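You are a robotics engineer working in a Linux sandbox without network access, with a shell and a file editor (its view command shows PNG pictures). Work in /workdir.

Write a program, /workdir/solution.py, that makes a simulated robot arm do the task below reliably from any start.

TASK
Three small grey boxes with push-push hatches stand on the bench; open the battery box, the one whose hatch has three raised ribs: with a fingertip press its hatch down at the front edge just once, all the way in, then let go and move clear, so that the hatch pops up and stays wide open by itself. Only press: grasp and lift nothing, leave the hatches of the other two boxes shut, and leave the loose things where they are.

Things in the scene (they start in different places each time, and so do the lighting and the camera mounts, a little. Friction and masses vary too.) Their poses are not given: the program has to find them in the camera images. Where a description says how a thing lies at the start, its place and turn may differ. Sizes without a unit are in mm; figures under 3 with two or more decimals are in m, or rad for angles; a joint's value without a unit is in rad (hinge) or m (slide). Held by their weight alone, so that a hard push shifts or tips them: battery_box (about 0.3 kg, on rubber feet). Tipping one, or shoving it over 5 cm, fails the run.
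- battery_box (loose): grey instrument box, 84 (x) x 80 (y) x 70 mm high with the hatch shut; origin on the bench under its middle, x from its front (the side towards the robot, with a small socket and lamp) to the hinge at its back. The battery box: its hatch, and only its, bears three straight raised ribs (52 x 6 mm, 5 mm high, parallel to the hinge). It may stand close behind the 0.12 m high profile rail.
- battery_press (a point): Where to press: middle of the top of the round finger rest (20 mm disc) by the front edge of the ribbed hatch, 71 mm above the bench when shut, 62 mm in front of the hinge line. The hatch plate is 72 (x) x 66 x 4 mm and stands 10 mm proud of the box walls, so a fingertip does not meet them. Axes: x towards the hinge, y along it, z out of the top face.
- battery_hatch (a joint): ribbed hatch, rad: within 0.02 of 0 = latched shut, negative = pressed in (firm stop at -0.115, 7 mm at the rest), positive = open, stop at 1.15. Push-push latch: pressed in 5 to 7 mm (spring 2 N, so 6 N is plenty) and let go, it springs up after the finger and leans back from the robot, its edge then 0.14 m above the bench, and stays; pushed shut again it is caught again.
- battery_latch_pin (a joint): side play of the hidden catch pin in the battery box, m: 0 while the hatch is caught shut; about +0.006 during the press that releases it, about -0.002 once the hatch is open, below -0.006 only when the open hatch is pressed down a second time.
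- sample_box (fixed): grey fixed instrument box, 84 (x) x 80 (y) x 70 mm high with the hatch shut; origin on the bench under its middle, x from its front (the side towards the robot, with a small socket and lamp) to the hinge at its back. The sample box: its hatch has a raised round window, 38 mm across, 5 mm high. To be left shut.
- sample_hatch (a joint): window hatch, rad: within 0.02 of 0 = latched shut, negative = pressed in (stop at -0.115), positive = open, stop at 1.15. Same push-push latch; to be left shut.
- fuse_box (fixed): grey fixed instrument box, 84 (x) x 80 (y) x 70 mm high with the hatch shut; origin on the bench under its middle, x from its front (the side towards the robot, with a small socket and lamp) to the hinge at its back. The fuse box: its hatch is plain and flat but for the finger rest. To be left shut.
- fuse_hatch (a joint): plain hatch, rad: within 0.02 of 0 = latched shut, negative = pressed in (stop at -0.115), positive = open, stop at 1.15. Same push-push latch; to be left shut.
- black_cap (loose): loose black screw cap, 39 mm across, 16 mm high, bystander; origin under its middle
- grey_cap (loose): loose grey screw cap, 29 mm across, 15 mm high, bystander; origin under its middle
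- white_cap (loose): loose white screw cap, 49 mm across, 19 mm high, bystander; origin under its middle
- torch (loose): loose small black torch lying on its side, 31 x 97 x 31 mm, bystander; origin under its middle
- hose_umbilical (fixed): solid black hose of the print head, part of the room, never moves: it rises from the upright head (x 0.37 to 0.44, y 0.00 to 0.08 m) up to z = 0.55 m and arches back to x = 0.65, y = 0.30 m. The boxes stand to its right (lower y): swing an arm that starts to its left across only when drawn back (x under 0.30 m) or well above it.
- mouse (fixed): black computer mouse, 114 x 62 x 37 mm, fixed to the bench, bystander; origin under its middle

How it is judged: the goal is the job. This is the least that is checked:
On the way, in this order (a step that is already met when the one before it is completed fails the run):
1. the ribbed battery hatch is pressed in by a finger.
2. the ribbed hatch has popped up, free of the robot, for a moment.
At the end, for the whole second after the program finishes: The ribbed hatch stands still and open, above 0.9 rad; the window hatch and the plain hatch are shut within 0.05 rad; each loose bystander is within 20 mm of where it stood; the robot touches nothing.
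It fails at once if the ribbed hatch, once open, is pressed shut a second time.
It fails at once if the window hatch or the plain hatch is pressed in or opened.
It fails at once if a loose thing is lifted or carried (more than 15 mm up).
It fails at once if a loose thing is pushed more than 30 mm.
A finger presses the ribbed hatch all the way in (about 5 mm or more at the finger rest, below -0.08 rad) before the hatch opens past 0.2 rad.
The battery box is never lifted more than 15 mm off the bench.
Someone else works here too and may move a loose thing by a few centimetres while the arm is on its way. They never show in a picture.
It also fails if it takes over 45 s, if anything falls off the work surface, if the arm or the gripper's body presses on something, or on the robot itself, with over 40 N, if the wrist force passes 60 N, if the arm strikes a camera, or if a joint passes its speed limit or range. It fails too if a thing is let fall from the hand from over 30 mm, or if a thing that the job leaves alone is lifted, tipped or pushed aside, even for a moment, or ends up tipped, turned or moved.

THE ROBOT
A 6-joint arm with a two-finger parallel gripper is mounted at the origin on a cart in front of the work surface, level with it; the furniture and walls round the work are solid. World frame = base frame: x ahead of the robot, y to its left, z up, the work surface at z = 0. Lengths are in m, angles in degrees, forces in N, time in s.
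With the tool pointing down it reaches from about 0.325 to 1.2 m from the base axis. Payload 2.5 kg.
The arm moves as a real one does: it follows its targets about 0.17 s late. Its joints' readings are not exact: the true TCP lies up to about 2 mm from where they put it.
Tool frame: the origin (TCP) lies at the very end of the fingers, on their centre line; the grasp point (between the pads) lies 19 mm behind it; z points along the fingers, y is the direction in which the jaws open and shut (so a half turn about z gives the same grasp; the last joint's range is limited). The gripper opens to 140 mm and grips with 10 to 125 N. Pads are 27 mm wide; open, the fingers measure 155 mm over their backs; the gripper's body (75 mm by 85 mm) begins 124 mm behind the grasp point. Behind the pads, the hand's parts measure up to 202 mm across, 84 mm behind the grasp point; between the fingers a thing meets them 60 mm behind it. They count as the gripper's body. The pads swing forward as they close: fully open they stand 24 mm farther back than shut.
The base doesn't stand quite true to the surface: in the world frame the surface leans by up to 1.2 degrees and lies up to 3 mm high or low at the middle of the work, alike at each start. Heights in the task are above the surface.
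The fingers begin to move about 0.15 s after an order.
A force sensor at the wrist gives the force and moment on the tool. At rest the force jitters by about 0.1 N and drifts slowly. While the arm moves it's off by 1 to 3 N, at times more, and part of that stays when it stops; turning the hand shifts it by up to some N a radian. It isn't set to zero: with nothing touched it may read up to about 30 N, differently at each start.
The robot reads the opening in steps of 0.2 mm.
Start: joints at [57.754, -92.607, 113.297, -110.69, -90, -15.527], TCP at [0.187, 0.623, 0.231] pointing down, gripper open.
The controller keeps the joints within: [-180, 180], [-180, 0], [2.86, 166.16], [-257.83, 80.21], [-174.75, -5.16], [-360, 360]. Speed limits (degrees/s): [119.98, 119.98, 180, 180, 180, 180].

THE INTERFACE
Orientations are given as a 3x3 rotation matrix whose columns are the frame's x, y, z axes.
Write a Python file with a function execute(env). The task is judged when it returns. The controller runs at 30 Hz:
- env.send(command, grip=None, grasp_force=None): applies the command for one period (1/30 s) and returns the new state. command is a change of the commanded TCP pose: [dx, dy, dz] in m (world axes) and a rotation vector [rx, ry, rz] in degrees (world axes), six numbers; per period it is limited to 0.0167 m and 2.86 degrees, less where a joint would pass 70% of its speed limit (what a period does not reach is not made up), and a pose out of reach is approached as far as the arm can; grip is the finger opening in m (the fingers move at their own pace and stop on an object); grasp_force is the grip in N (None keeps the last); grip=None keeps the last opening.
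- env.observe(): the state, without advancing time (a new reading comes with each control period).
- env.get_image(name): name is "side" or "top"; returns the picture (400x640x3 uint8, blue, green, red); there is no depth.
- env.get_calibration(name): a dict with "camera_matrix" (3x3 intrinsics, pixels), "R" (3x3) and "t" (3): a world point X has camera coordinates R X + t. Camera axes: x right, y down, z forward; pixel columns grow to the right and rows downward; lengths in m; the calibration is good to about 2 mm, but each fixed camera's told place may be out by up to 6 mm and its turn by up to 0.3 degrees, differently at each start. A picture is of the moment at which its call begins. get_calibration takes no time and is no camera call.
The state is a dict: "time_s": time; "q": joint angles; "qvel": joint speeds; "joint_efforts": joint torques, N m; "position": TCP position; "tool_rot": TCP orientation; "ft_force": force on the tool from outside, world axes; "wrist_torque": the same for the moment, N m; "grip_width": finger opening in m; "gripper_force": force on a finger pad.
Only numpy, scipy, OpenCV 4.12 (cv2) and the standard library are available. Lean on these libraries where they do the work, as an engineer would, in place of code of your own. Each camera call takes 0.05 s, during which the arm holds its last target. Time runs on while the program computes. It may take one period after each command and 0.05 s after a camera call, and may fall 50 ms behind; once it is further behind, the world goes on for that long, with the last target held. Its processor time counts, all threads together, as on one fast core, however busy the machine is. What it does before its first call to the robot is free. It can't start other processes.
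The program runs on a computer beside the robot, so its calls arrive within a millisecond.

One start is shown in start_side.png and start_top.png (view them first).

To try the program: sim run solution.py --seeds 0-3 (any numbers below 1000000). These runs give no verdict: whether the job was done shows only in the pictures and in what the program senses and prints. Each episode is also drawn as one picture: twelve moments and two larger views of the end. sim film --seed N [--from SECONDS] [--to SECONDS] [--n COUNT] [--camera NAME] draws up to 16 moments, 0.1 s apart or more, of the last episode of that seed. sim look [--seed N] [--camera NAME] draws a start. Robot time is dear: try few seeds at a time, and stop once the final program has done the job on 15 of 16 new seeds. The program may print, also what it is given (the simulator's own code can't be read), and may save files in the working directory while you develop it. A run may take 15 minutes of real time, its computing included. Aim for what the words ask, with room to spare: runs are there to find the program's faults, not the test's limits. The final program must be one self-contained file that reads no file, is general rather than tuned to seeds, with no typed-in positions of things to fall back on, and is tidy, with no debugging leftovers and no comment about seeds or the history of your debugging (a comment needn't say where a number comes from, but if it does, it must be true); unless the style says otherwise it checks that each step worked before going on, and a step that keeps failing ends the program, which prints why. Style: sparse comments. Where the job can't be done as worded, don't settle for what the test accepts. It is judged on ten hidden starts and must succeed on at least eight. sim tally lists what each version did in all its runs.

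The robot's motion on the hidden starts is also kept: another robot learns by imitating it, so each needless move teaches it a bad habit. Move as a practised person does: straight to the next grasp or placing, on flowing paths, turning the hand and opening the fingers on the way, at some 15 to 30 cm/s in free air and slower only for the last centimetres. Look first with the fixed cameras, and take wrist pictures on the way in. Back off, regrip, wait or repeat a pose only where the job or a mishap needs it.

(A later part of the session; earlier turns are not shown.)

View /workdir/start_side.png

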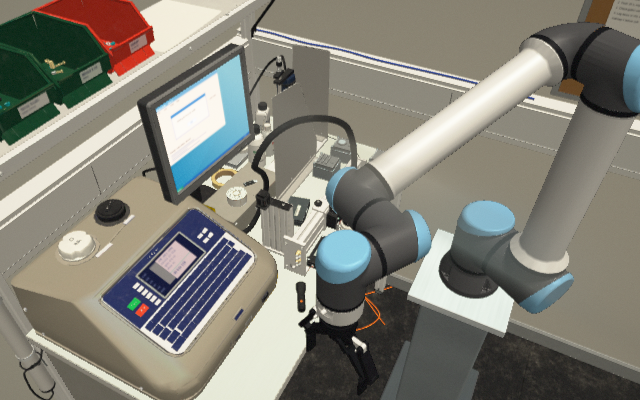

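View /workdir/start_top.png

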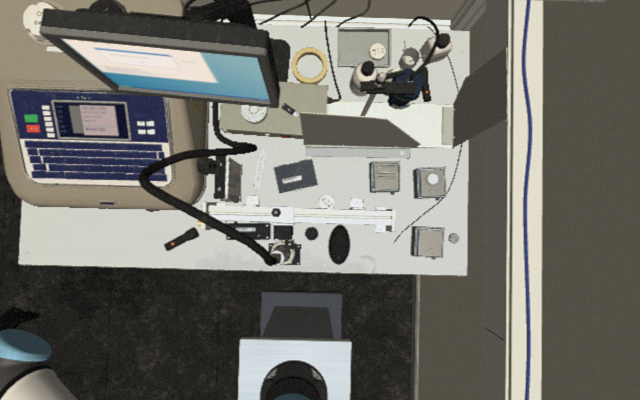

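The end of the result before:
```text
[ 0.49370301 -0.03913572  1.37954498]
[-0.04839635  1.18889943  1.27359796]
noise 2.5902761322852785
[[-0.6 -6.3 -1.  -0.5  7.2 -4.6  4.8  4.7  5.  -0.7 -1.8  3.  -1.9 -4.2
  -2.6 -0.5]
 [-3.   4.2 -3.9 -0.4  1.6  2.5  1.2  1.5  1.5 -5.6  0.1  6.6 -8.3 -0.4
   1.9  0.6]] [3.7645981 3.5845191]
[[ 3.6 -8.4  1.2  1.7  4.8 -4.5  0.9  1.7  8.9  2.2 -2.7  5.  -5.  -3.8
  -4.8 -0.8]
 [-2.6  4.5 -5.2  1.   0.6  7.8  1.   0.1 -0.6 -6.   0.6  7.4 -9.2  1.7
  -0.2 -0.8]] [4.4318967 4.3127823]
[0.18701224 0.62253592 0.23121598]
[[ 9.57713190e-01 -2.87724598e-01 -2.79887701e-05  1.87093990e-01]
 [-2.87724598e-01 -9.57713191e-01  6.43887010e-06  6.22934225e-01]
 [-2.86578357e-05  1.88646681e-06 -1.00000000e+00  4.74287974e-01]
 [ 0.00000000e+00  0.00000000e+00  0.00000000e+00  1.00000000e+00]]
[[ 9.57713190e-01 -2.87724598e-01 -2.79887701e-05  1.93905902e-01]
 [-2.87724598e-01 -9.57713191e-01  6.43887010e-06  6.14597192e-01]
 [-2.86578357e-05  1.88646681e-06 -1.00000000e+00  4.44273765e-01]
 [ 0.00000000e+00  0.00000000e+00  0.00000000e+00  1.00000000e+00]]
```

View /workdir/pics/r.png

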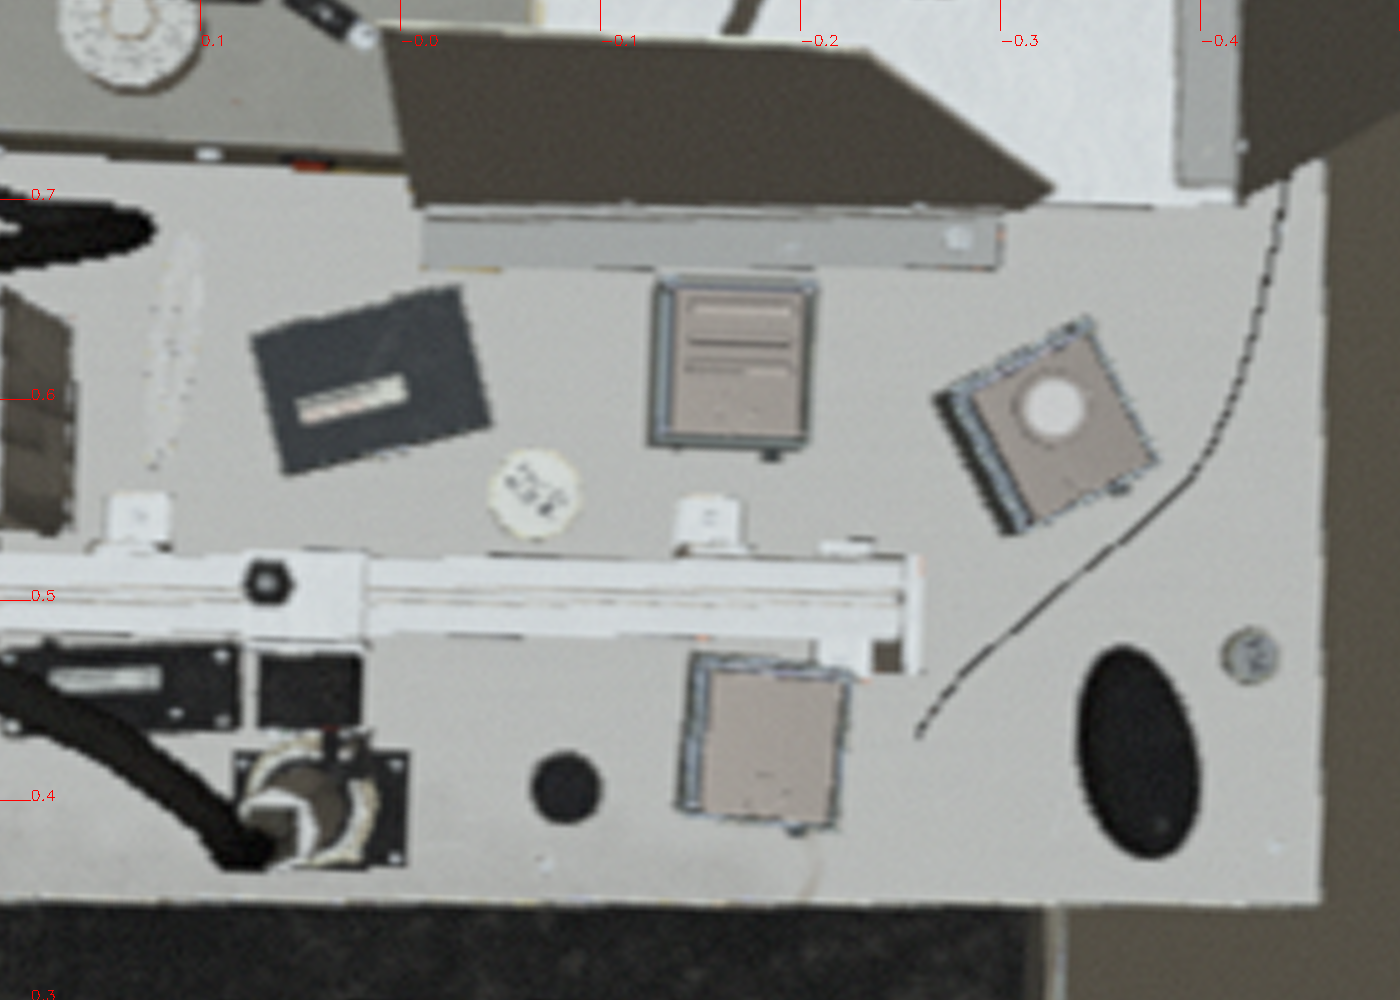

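```bash
cd /workdir; cat > det.py <<'E'
import numpy as np, cv2
from scipy import ndimage, optimize

BOX_HALF = np.array([0.042, 0.040])
HATCH_HALF = np.array([0.036, 0.033])
WALL_TOP, HATCH_TOP = 0.060, 0.070
SEARCH_X, SEARCH_Y = (0.30, 0.74), (-0.52, 0.04)

def rot_z(a):
    c, s = np.cos(a), np.sin(a)
    return np.array([[c, -s, 0], [s, c, 0], [0, 0, 1]])

def to_world(pose, pts):
    return pts @ rot_z(pose[2]).T + [pose[0], pose[1], 0]

class Camera:
    def __init__(self, cal):
        self.K, self.R, self.t = (np.array(cal[k], float) for k in ("camera_matrix", "R", "t"))
        self.place = -self.R.T @ self.t
    def project(self, pts):
        p = (pts @ self.R.T + self.t) @ self.K.T
        return p[..., :2] / p[..., 2:]
    def sample(self, img, pts):
        uv = self.project(pts).astype(np.float32)
        return cv2.remap(img, uv, None, cv2.INTER_CUBIC, borderMode=cv2.BORDER_REPLICATE)

def grid(xs, ys, z):
    x, y = np.meshgrid(xs, ys, indexing="ij")
    return np.stack([x, y, np.full_like(x, z)], -1)

SIDES = [(np.array(n, float), np.array(t, float)) for n, t in
         (((1,0,0),(0,1,0)), ((-1,0,0),(0,1,0)), ((0,1,0),(1,0,0)), ((0,-1,0),(1,0,0)))]

def side_points(n, t, half, z, count=15):
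    s = np.linspace(-0.85, 0.85, count)[:, None]
    return (n + s * t) * [*half, 0] + [0, 0, z]

def candidates(cam, grey, count=8):
    res = 0.002
    xs, ys = np.arange(*SEARCH_X, res), np.arange(*SEARCH_Y, res)
    flat = np.log(np.maximum(cam.sample(grey, grid(xs, ys, WALL_TOP)), 5))
    gx, gy = (cv2.Sobel(flat, cv2.CV_32F, *d) / 8 for d in ((0, 1), (1, 0)))
    yaws = np.radians(np.arange(-42, 43, 6))
    scores = []
    for yaw in yaws:
        R = rot_z(yaw); sides = []
        for n, t in SIDES:
            nw = R @ n
            g = np.sqrt(np.clip(gx * float(nw[0]) + gy * float(nw[1]), 0, 0.1))
            k = np.zeros((65, 65), np.float32)
            ij = np.rint(side_points(n, t, BOX_HALF, 0) @ R.T / res).astype(int) + 32
            k[ij[:, 0], ij[:, 1]] = 1 / len(ij)
            sides.append(cv2.dilate(cv2.filter2D(g, -1, k), np.ones((5, 5))))
        scores.append(np.prod(np.maximum(sides,0), 0) ** 0.25)
    scores = np.array(scores)
    best = cv2.GaussianBlur(scores.max(0),(0,0),1)
    out = []
    for _ in range(count):
        i, j = np.unravel_index(best.argmax(), best.shape)
        out.append((np.array([xs[i], ys[j], yaws[scores[:, i, j].argmax()]]), best[i, j]))
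        cv2.circle(best, (int(j), int(i)), 22, 0, -1)
    return out
E
cat > t1.py <<'E'
import pickle,glob,time
from det import *
T=[]
for f in sorted(glob.glob('data/s*.pkl'))[:16]:
    d=pickle.load(open(f,'rb'));cam=Camera(d['top_cal']);im=np.mean(d['top'][:2],0).astype('f4')
    t=time.process_time();c=candidates(cam,im.mean(2),6);print(f,time.process_time()-t,np.round([s for p,s in c],2))
    o=cv2.resize(im.astype('u1'),None,fx=2.5,fy=2.5,interpolation=cv2.INTER_CUBIC)
    for k,(p,s) in enumerate(c):
        uv=(cam.project(to_world(p,np.array([[1,1,1],[1,-1,1],[-1,-1,1],[-1,1,1.]])*[.042,.04,.06]))+.5)*2.5-.5
        cv2.polylines(o,[np.int32(uv*16)],True,(0,0,255) if k<3 else (255,0,0),1,cv2.LINE_AA,4)
    T.append(o[310:710,770:1220])
cv2.imwrite("pics/a.png",np.vstack([np.hstack(T[i:i+4]) for i in range(0,16,4)]))
E
python3 t1.py
```

View /workdir/pics/a.png

```text
data/s000.pkl 0.23246874899999992 [0.31 0.31 0.31 0.24 0.23 0.22]
data/s001.pkl 0.2071989139999999 [0.31 0.31 0.31 0.24 0.23 0.23]
data/s002.pkl 0.24513343500000007 [0.3  0.3  0.3  0.24 0.23 0.23]
data/s003.pkl 0.22614088200000015 [0.31 0.31 0.3  0.25 0.25 0.24]
data/s004.pkl 0.19697224700000016 [0.31 0.31 0.31 0.25 0.24 0.22]
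data/s005.pkl 0.2036402479999997 [0.31 0.3  0.3  0.25 0.24 0.23]
data/s006.pkl 0.23870869699999986 [0.3  0.3  0.29 0.23 0.22 0.2 ]
data/s007.pkl 0.2431556979999998 [0.31 0.31 0.3  0.25 0.24 0.23]
data/s008.pkl 0.24930061799999992 [0.31 0.3  0.28 0.25 0.25 0.24]
data/s009.pkl 0.2359319529999997 [0.31 0.31 0.3  0.24 0.24 0.24]
data/s010.pkl 0.24741934200000015 [0.31 0.31 0.3  0.23 0.22 0.22]
data/s011.pkl 0.24013701799999998 [0.31 0.31 0.31 0.26 0.24 0.23]
data/s012.pkl 0.23298204000000045 [0.3  0.3  0.3  0.23 0.21 0.21]
data/s013.pkl 0.281000304 [0.31 0.31 0.3  0.25 0.23 0.23]
data/s014.pkl 0.3148108330000001 [0.31 0.31 0.3  0.25 0.23 0.23]
data/s015.pkl 0.2564961290000003 [0.31 0.3  0.29 0.23 0.21 0.2 ]
```

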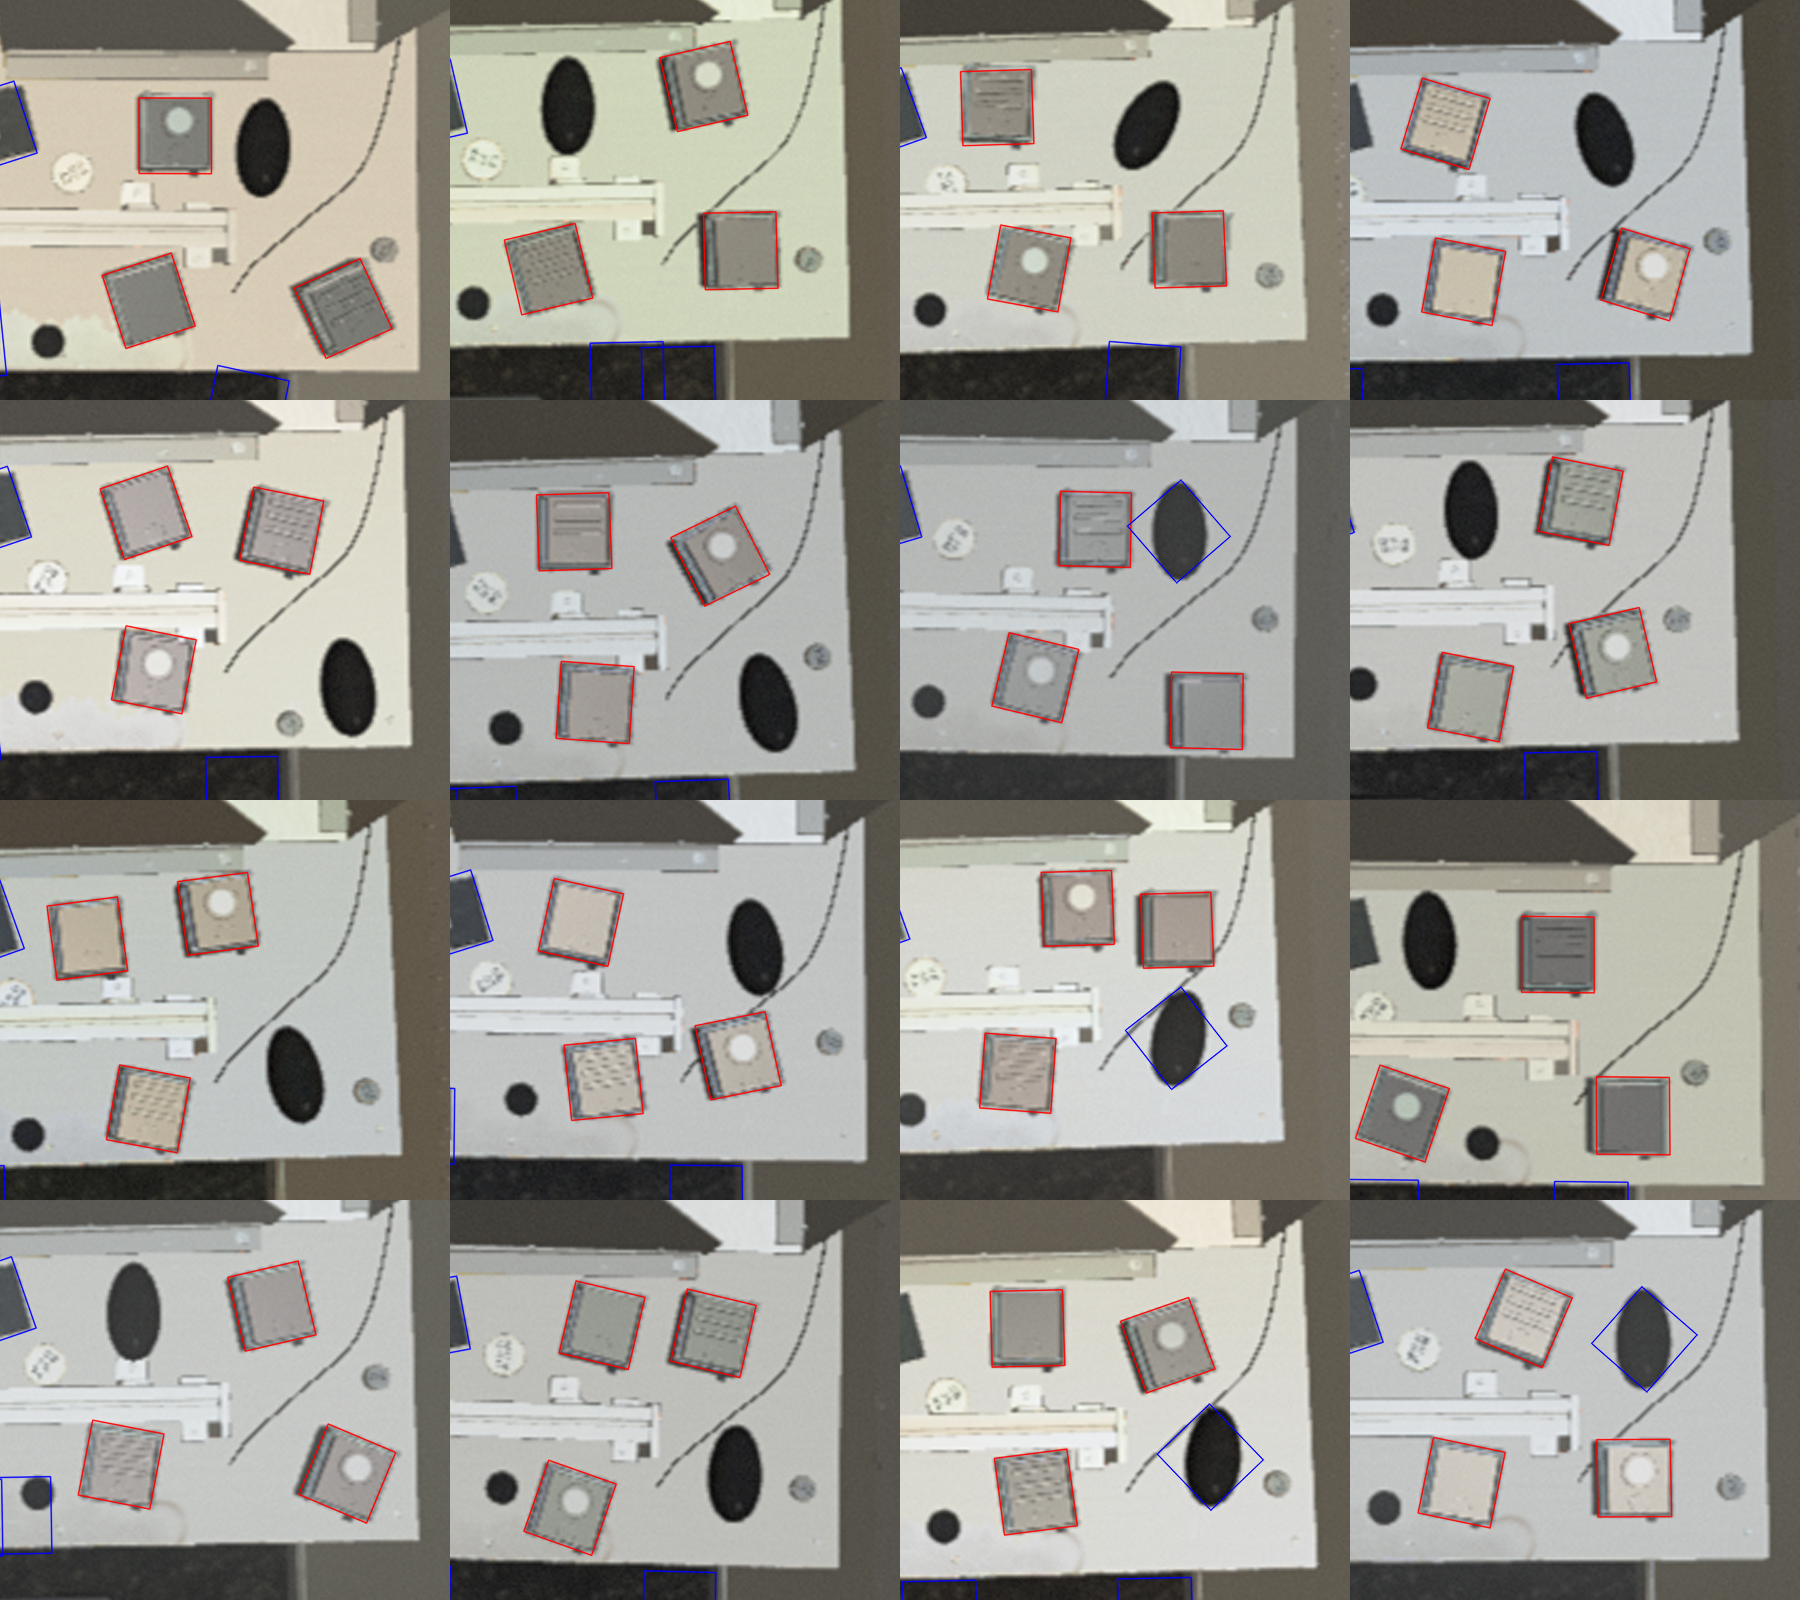

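```bash
cd /workdir; cat >> det.py <<'E'

def fit_outline(cam, grey, pose):
    pose = np.array(pose, float)
    for reach in (0.008, 0.005, 0.004):
        offsets = np.arange(-reach - 0.001, reach + 0.00101, 0.0005)
        rows, gaps, steps = [], [], []
        R = rot_z(pose[2])
        for n, t in SIDES:
            nw = R @ n
            faces_camera = (cam.place - to_world(pose, n * [*BOX_HALF, 0])) @ nw > 0
            pts = side_points(n, t, BOX_HALF, 0.002 if faces_camera else WALL_TOP, 24)
            prof = cam.sample(grey, to_world(pose, pts[:, None] + offsets[:, None] * n))
            prof = prof.reshape(4, 6, -1).mean(1)
            rise = (prof[:, 4:] - prof[:, :-4]) / prof.max(1, keepdims=True)
            for p, r in zip(pts.reshape(4, 6, 3).mean(1), rise):
                w = np.maximum(r - 0.7 * r.max(), 0) + 1e-9
                rows.append([nw[0], nw[1], p[0] * n[1] - p[1] * n[0]])
                gaps.append(w @ offsets[2:-2] / w.sum())
                steps.append(r.max())
        rows, gaps = np.array(rows), np.array(gaps)
        w = np.ones(len(gaps))
        for _ in range(4):
            d = np.linalg.lstsq(rows * w[:, None], gaps * w, rcond=None)[0]
            miss = gaps - rows @ d
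            w = 1 / np.hypot(1, miss / 0.001)
        pose += d
    return pose, miss, np.array(steps)
E
cat > t2.py <<'E'
import pickle,glob,time
from det import *
np.set_printoptions(suppress=True,linewidth=200)
T=[];M=[]
for f in sorted(glob.glob('data/s*.pkl'))[:16]:
    d=pickle.load(open(f,'rb'));cam=Camera(d['top_cal']);im=np.mean(d['top'][:2],0).astype('f4');g=im.mean(2)
    row=[]
    for p,s in candidates(cam,g,3):
        t=time.process_time();q,m,st=fit_outline(cam,g,p);t=time.process_time()-t
        print(f[5:9],np.round(q[:2],3),round(np.degrees(q[2]),1),'miss',np.round(m.reshape(4,4).mean(1)*1e3,1),round(np.abs(m).max()*1e3,1),'step',st.reshape(4,4).min(1).round(2),round(t,4))
        a=np.arange(.055,-.0551,-.0005)
        T.append(cam.sample(im,to_world(q,grid(a,a,.07))).clip(0,255))
cv2.imwrite("pics/a.png",np.vstack([np.hstack(T[i:i+6]) for i in range(0,48,6)]))
np.save('T.npy',T)
E
python3 t2.py
```

View /workdir/pics/a.png

```text
s000 [ 0.422 -0.392] 25.0 miss [-0.4 -0.5 -1.6 -1.7] 2.2 step [0.25 0.15 0.21 0.1 ] 0.006
s000 [ 0.43  -0.173] 16.0 miss [ 0.   0.7 -0.8 -0.7] 3.1 step [0.22 0.15 0.19 0.16] 0.0041
s000 [ 0.615 -0.204] -3.5 miss [-1.4 -1.6 -1.1 -0.9] 3.6 step [0.18 0.14 0.23 0.18] 0.0034
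s001 [ 0.447 -0.348] 1.1 miss [ 0.6  1.  -1.5 -1.6] 3.2 step [0.14 0.14 0.24 0.14] 0.0035
s001 [ 0.429 -0.134] 15.0 miss [ 0.1  0.8 -0.5 -0.5] 2.9 step [0.23 0.15 0.16 0.19] 0.0034
s001 [ 0.63  -0.312] 10.0 miss [ 0.1  0.4 -1.5 -1.5] 1.8 step [0.11 0.13 0.26 0.16] 0.0036
s002 [ 0.445 -0.164] -16.0 miss [-0.5 -0.2 -0.4 -0.4] 2.8 step [0.11 0.13 0.16 0.13] 0.0036
s002 [ 0.633 -0.133] -4.4 miss [-0.7  0.5 -0.5 -0.2] 4.1 step [0.12 0.14 0.1  0.12] 0.0036
s002 [ 0.46  -0.348] -1.8 miss [-0.2 -0.5 -0.3 -1.7] 3.4 step [0.15 0.12 0.18 0.11] 0.0033
s003 [ 0.617 -0.133] -16.6 miss [-0.3 -0.2 -0.9 -0.9] 1.2 step [0.13 0.21 0.12 0.2 ] 0.0041
s003 [ 0.437 -0.149] -9.4 miss [-0.1  0.7 -0.6 -0.6] 3.7 step [0.17 0.12 0.19 0.2 ] 0.0039
s003 [ 0.441 -0.357] -15.7 miss [ 0.1  1.  -1.3 -1.3] 4.0 step [0.14 0.12 0.27 0.14] 0.0035
s004 [ 0.595 -0.342] -14.8 miss [ 0.2  0.4 -1.2 -1.2] 1.4 step [0.15 0.17 0.27 0.17] 0.0037
s004 [ 0.617 -0.187] 16.2 miss [ 0.5  1.3 -0.9 -0.9] 3.9 step [0.14 0.16 0.25 0.19] 0.0035
s004 [ 0.439 -0.194] -8.7 miss [ 0.6  1.4 -0.7 -0.8] 3.7 step [0.12 0.14 0.24 0.2 ] 0.0035
s005 [ 0.621 -0.168] -2.6 miss [ 0.4  1.3 -0.4 -0.7] 3.9 step [0.13 0.2  0.22 0.16] 0.0039
s005 [ 0.589 -0.329] 26.2 miss [-0.1  0.4 -1.8 -1.7] 3.2 step [0.09 0.08 0.25 0.13] 0.0037
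s005 [ 0.429 -0.185] -7.2 miss [ 0.2  0.7 -1.1 -0.9] 3.3 step [0.14 0.08 0.23 0.16] 0.0037
s006 [ 0.434 -0.186] -14.4 miss [ 0.1  0.8 -0.6 -0.7] 3.3 step [0.14 0.1  0.18 0.16] 0.0035
s006 [ 0.604 -0.25 ] -0.1 miss [ 0.1  0.9 -0.6 -0.8] 3.9 step [0.1  0.15 0.2  0.11] 0.0032
s006 [ 0.401 -0.38 ] 1.8 miss [ 0.3  0.9 -1.4 -1.4] 3.1 step [0.24 0.08 0.2  0.13] 0.0033
s007 [ 0.405 -0.178] -11.0 miss [ 0.6  1.6 -1.  -1. ] 3.5 step [0.18 0.11 0.25 0.17] 0.0036
s007 [ 0.451 -0.337] 10.1 miss [ 0.4  0.8 -1.5 -1.4] 1.9 step [0.25 0.09 0.25 0.13] 0.0034
s007 [ 0.622 -0.305] -9.7 miss [-0.2 -0.2 -1.3 -1.4] 2.0 step [0.1  0.2  0.26 0.14] 0.0035
s008 [ 0.407 -0.197] -13.4 miss [ 0.4  1.1 -0.9 -0.8] 2.9 step [0.15 0.1  0.25 0.18] 0.0036
s008 [ 0.602 -0.134] 3.8 miss [ 0.3  1.2 -0.3 -0.3] 3.7 step [0.14 0.25 0.17 0.19] 0.0029
s008 [ 0.626 -0.284] 7.6 miss [ 1.5  0.8 -1.1 -1.1] 3.6 step [0.09 0.15 0.24 0.13] 0.0028
s009 [ 0.621 -0.152] -10.6 miss [ 0.1  0.8 -0.4 -0.3] 3.2 step [0.11 0.19 0.13 0.19] 0.0046
s009 [ 0.47  -0.333] 13.8 miss [ 1.2  1.4 -1.2 -1.2] 3.0 step [0.16 0.11 0.24 0.14] 0.0035
s009 [ 0.443 -0.18 ] 9.3 miss [ 0.7  2.  -0.5 -0.7] 3.2 step [0.13 0.08 0.2  0.19] 0.0043
s010 [ 0.437 -0.171] -7.2 miss [-0.   0.7 -0.6 -0.6] 3.0 step [0.12 0.11 0.19 0.19] 0.004
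s010 [ 0.622 -0.247] 0.3 miss [ 0.1  0.7 -1.  -1.2] 2.7 step [0.13 0.15 0.22 0.17] 0.0035
s010 [ 0.594 -0.36 ] -1.9 miss [-0.3  0.1 -0.9 -0.9] 2.7 step [0.13 0.16 0.23 0.14] 0.0035
s011 [ 0.594 -0.25 ] -2.3 miss [-0.6 -2.5 -1.  -0.8] 3.7 step [0.2  0.18 0.21 0.19] 0.0033
s011 [ 0.417 -0.327] -2.3 miss [-0.8 -0.2 -1.3 -0.3] 2.8 step [0.08 0.13 0.18 0.11] 0.0022
s011 [ 0.418 -0.079] -21.0 miss [-0.2  0.3 -0.6 -0.8] 3.2 step [0.12 0.15 0.14 0.16] 0.0031
s012 [ 0.447 -0.144] -8.5 miss [ 0.8  1.5 -0.2 -0.2] 3.8 step [0.12 0.12 0.15 0.13] 0.0042
s012 [ 0.433 -0.396] -22.6 miss [ 0.3  1.2 -1.2 -1.2] 4.0 step [0.1  0.13 0.22 0.11] 0.0041
s012 [ 0.622 -0.318] 10.9 miss [ 0.3  1.2 -1.2 -1.2] 3.9 step [0.1  0.11 0.22 0.11] 0.0031
s013 [ 0.618 -0.198] -12.5 miss [-0.   0.1 -0.6 -0.6] 1.2 step [0.1  0.15 0.19 0.17] 0.0053
s013 [ 0.41  -0.166] -15.9 miss [-0.2  0.6 -0.7 -0.7] 3.6 step [0.1  0.1  0.22 0.18] 0.0023
s013 [ 0.612 -0.326] -11.3 miss [ 0.   0.  -1.2 -1.3] 1.6 step [0.09 0.21 0.25 0.14] 0.0042
s014 [ 0.622 -0.159] -2.1 miss [ 0.1  0.2 -0.5 -0.4] 1.0 step [0.15 0.19 0.19 0.21] 0.0037
s014 [ 0.438 -0.164] 6.4 miss [ 0.9  1.1 -0.5 -0.5] 3.7 step [0.15 0.12 0.2  0.19] 0.0031
s014 [ 0.596 -0.316] 16.0 miss [ 0.1  0.9 -1.4 -1.4] 3.3 step [0.14 0.09 0.25 0.16] 0.0034
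s015 [ 0.437 -0.137] -9.9 miss [ 0.2  1.1 -0.2 -0.2] 3.8 step [0.12 0.14 0.15 0.16] 0.0041
s015 [ 0.618 -0.208] -21.2 miss [ 0.1  0.1 -0.3 -0.3] 0.4 step [0.11 0.17 0.16 0.18] 0.0039
s015 [ 0.44  -0.327] 0.9 miss [ 0.4  0.7 -0.7 -1.2] 3.0 step [0.09 0.11 0.21 0.14] 0.0039
[ WARN:0@5.605] global loadsave.cpp:1063 imwrite_ Unsupported depth image for selected encoder is fallbacked to CV_8U.
```

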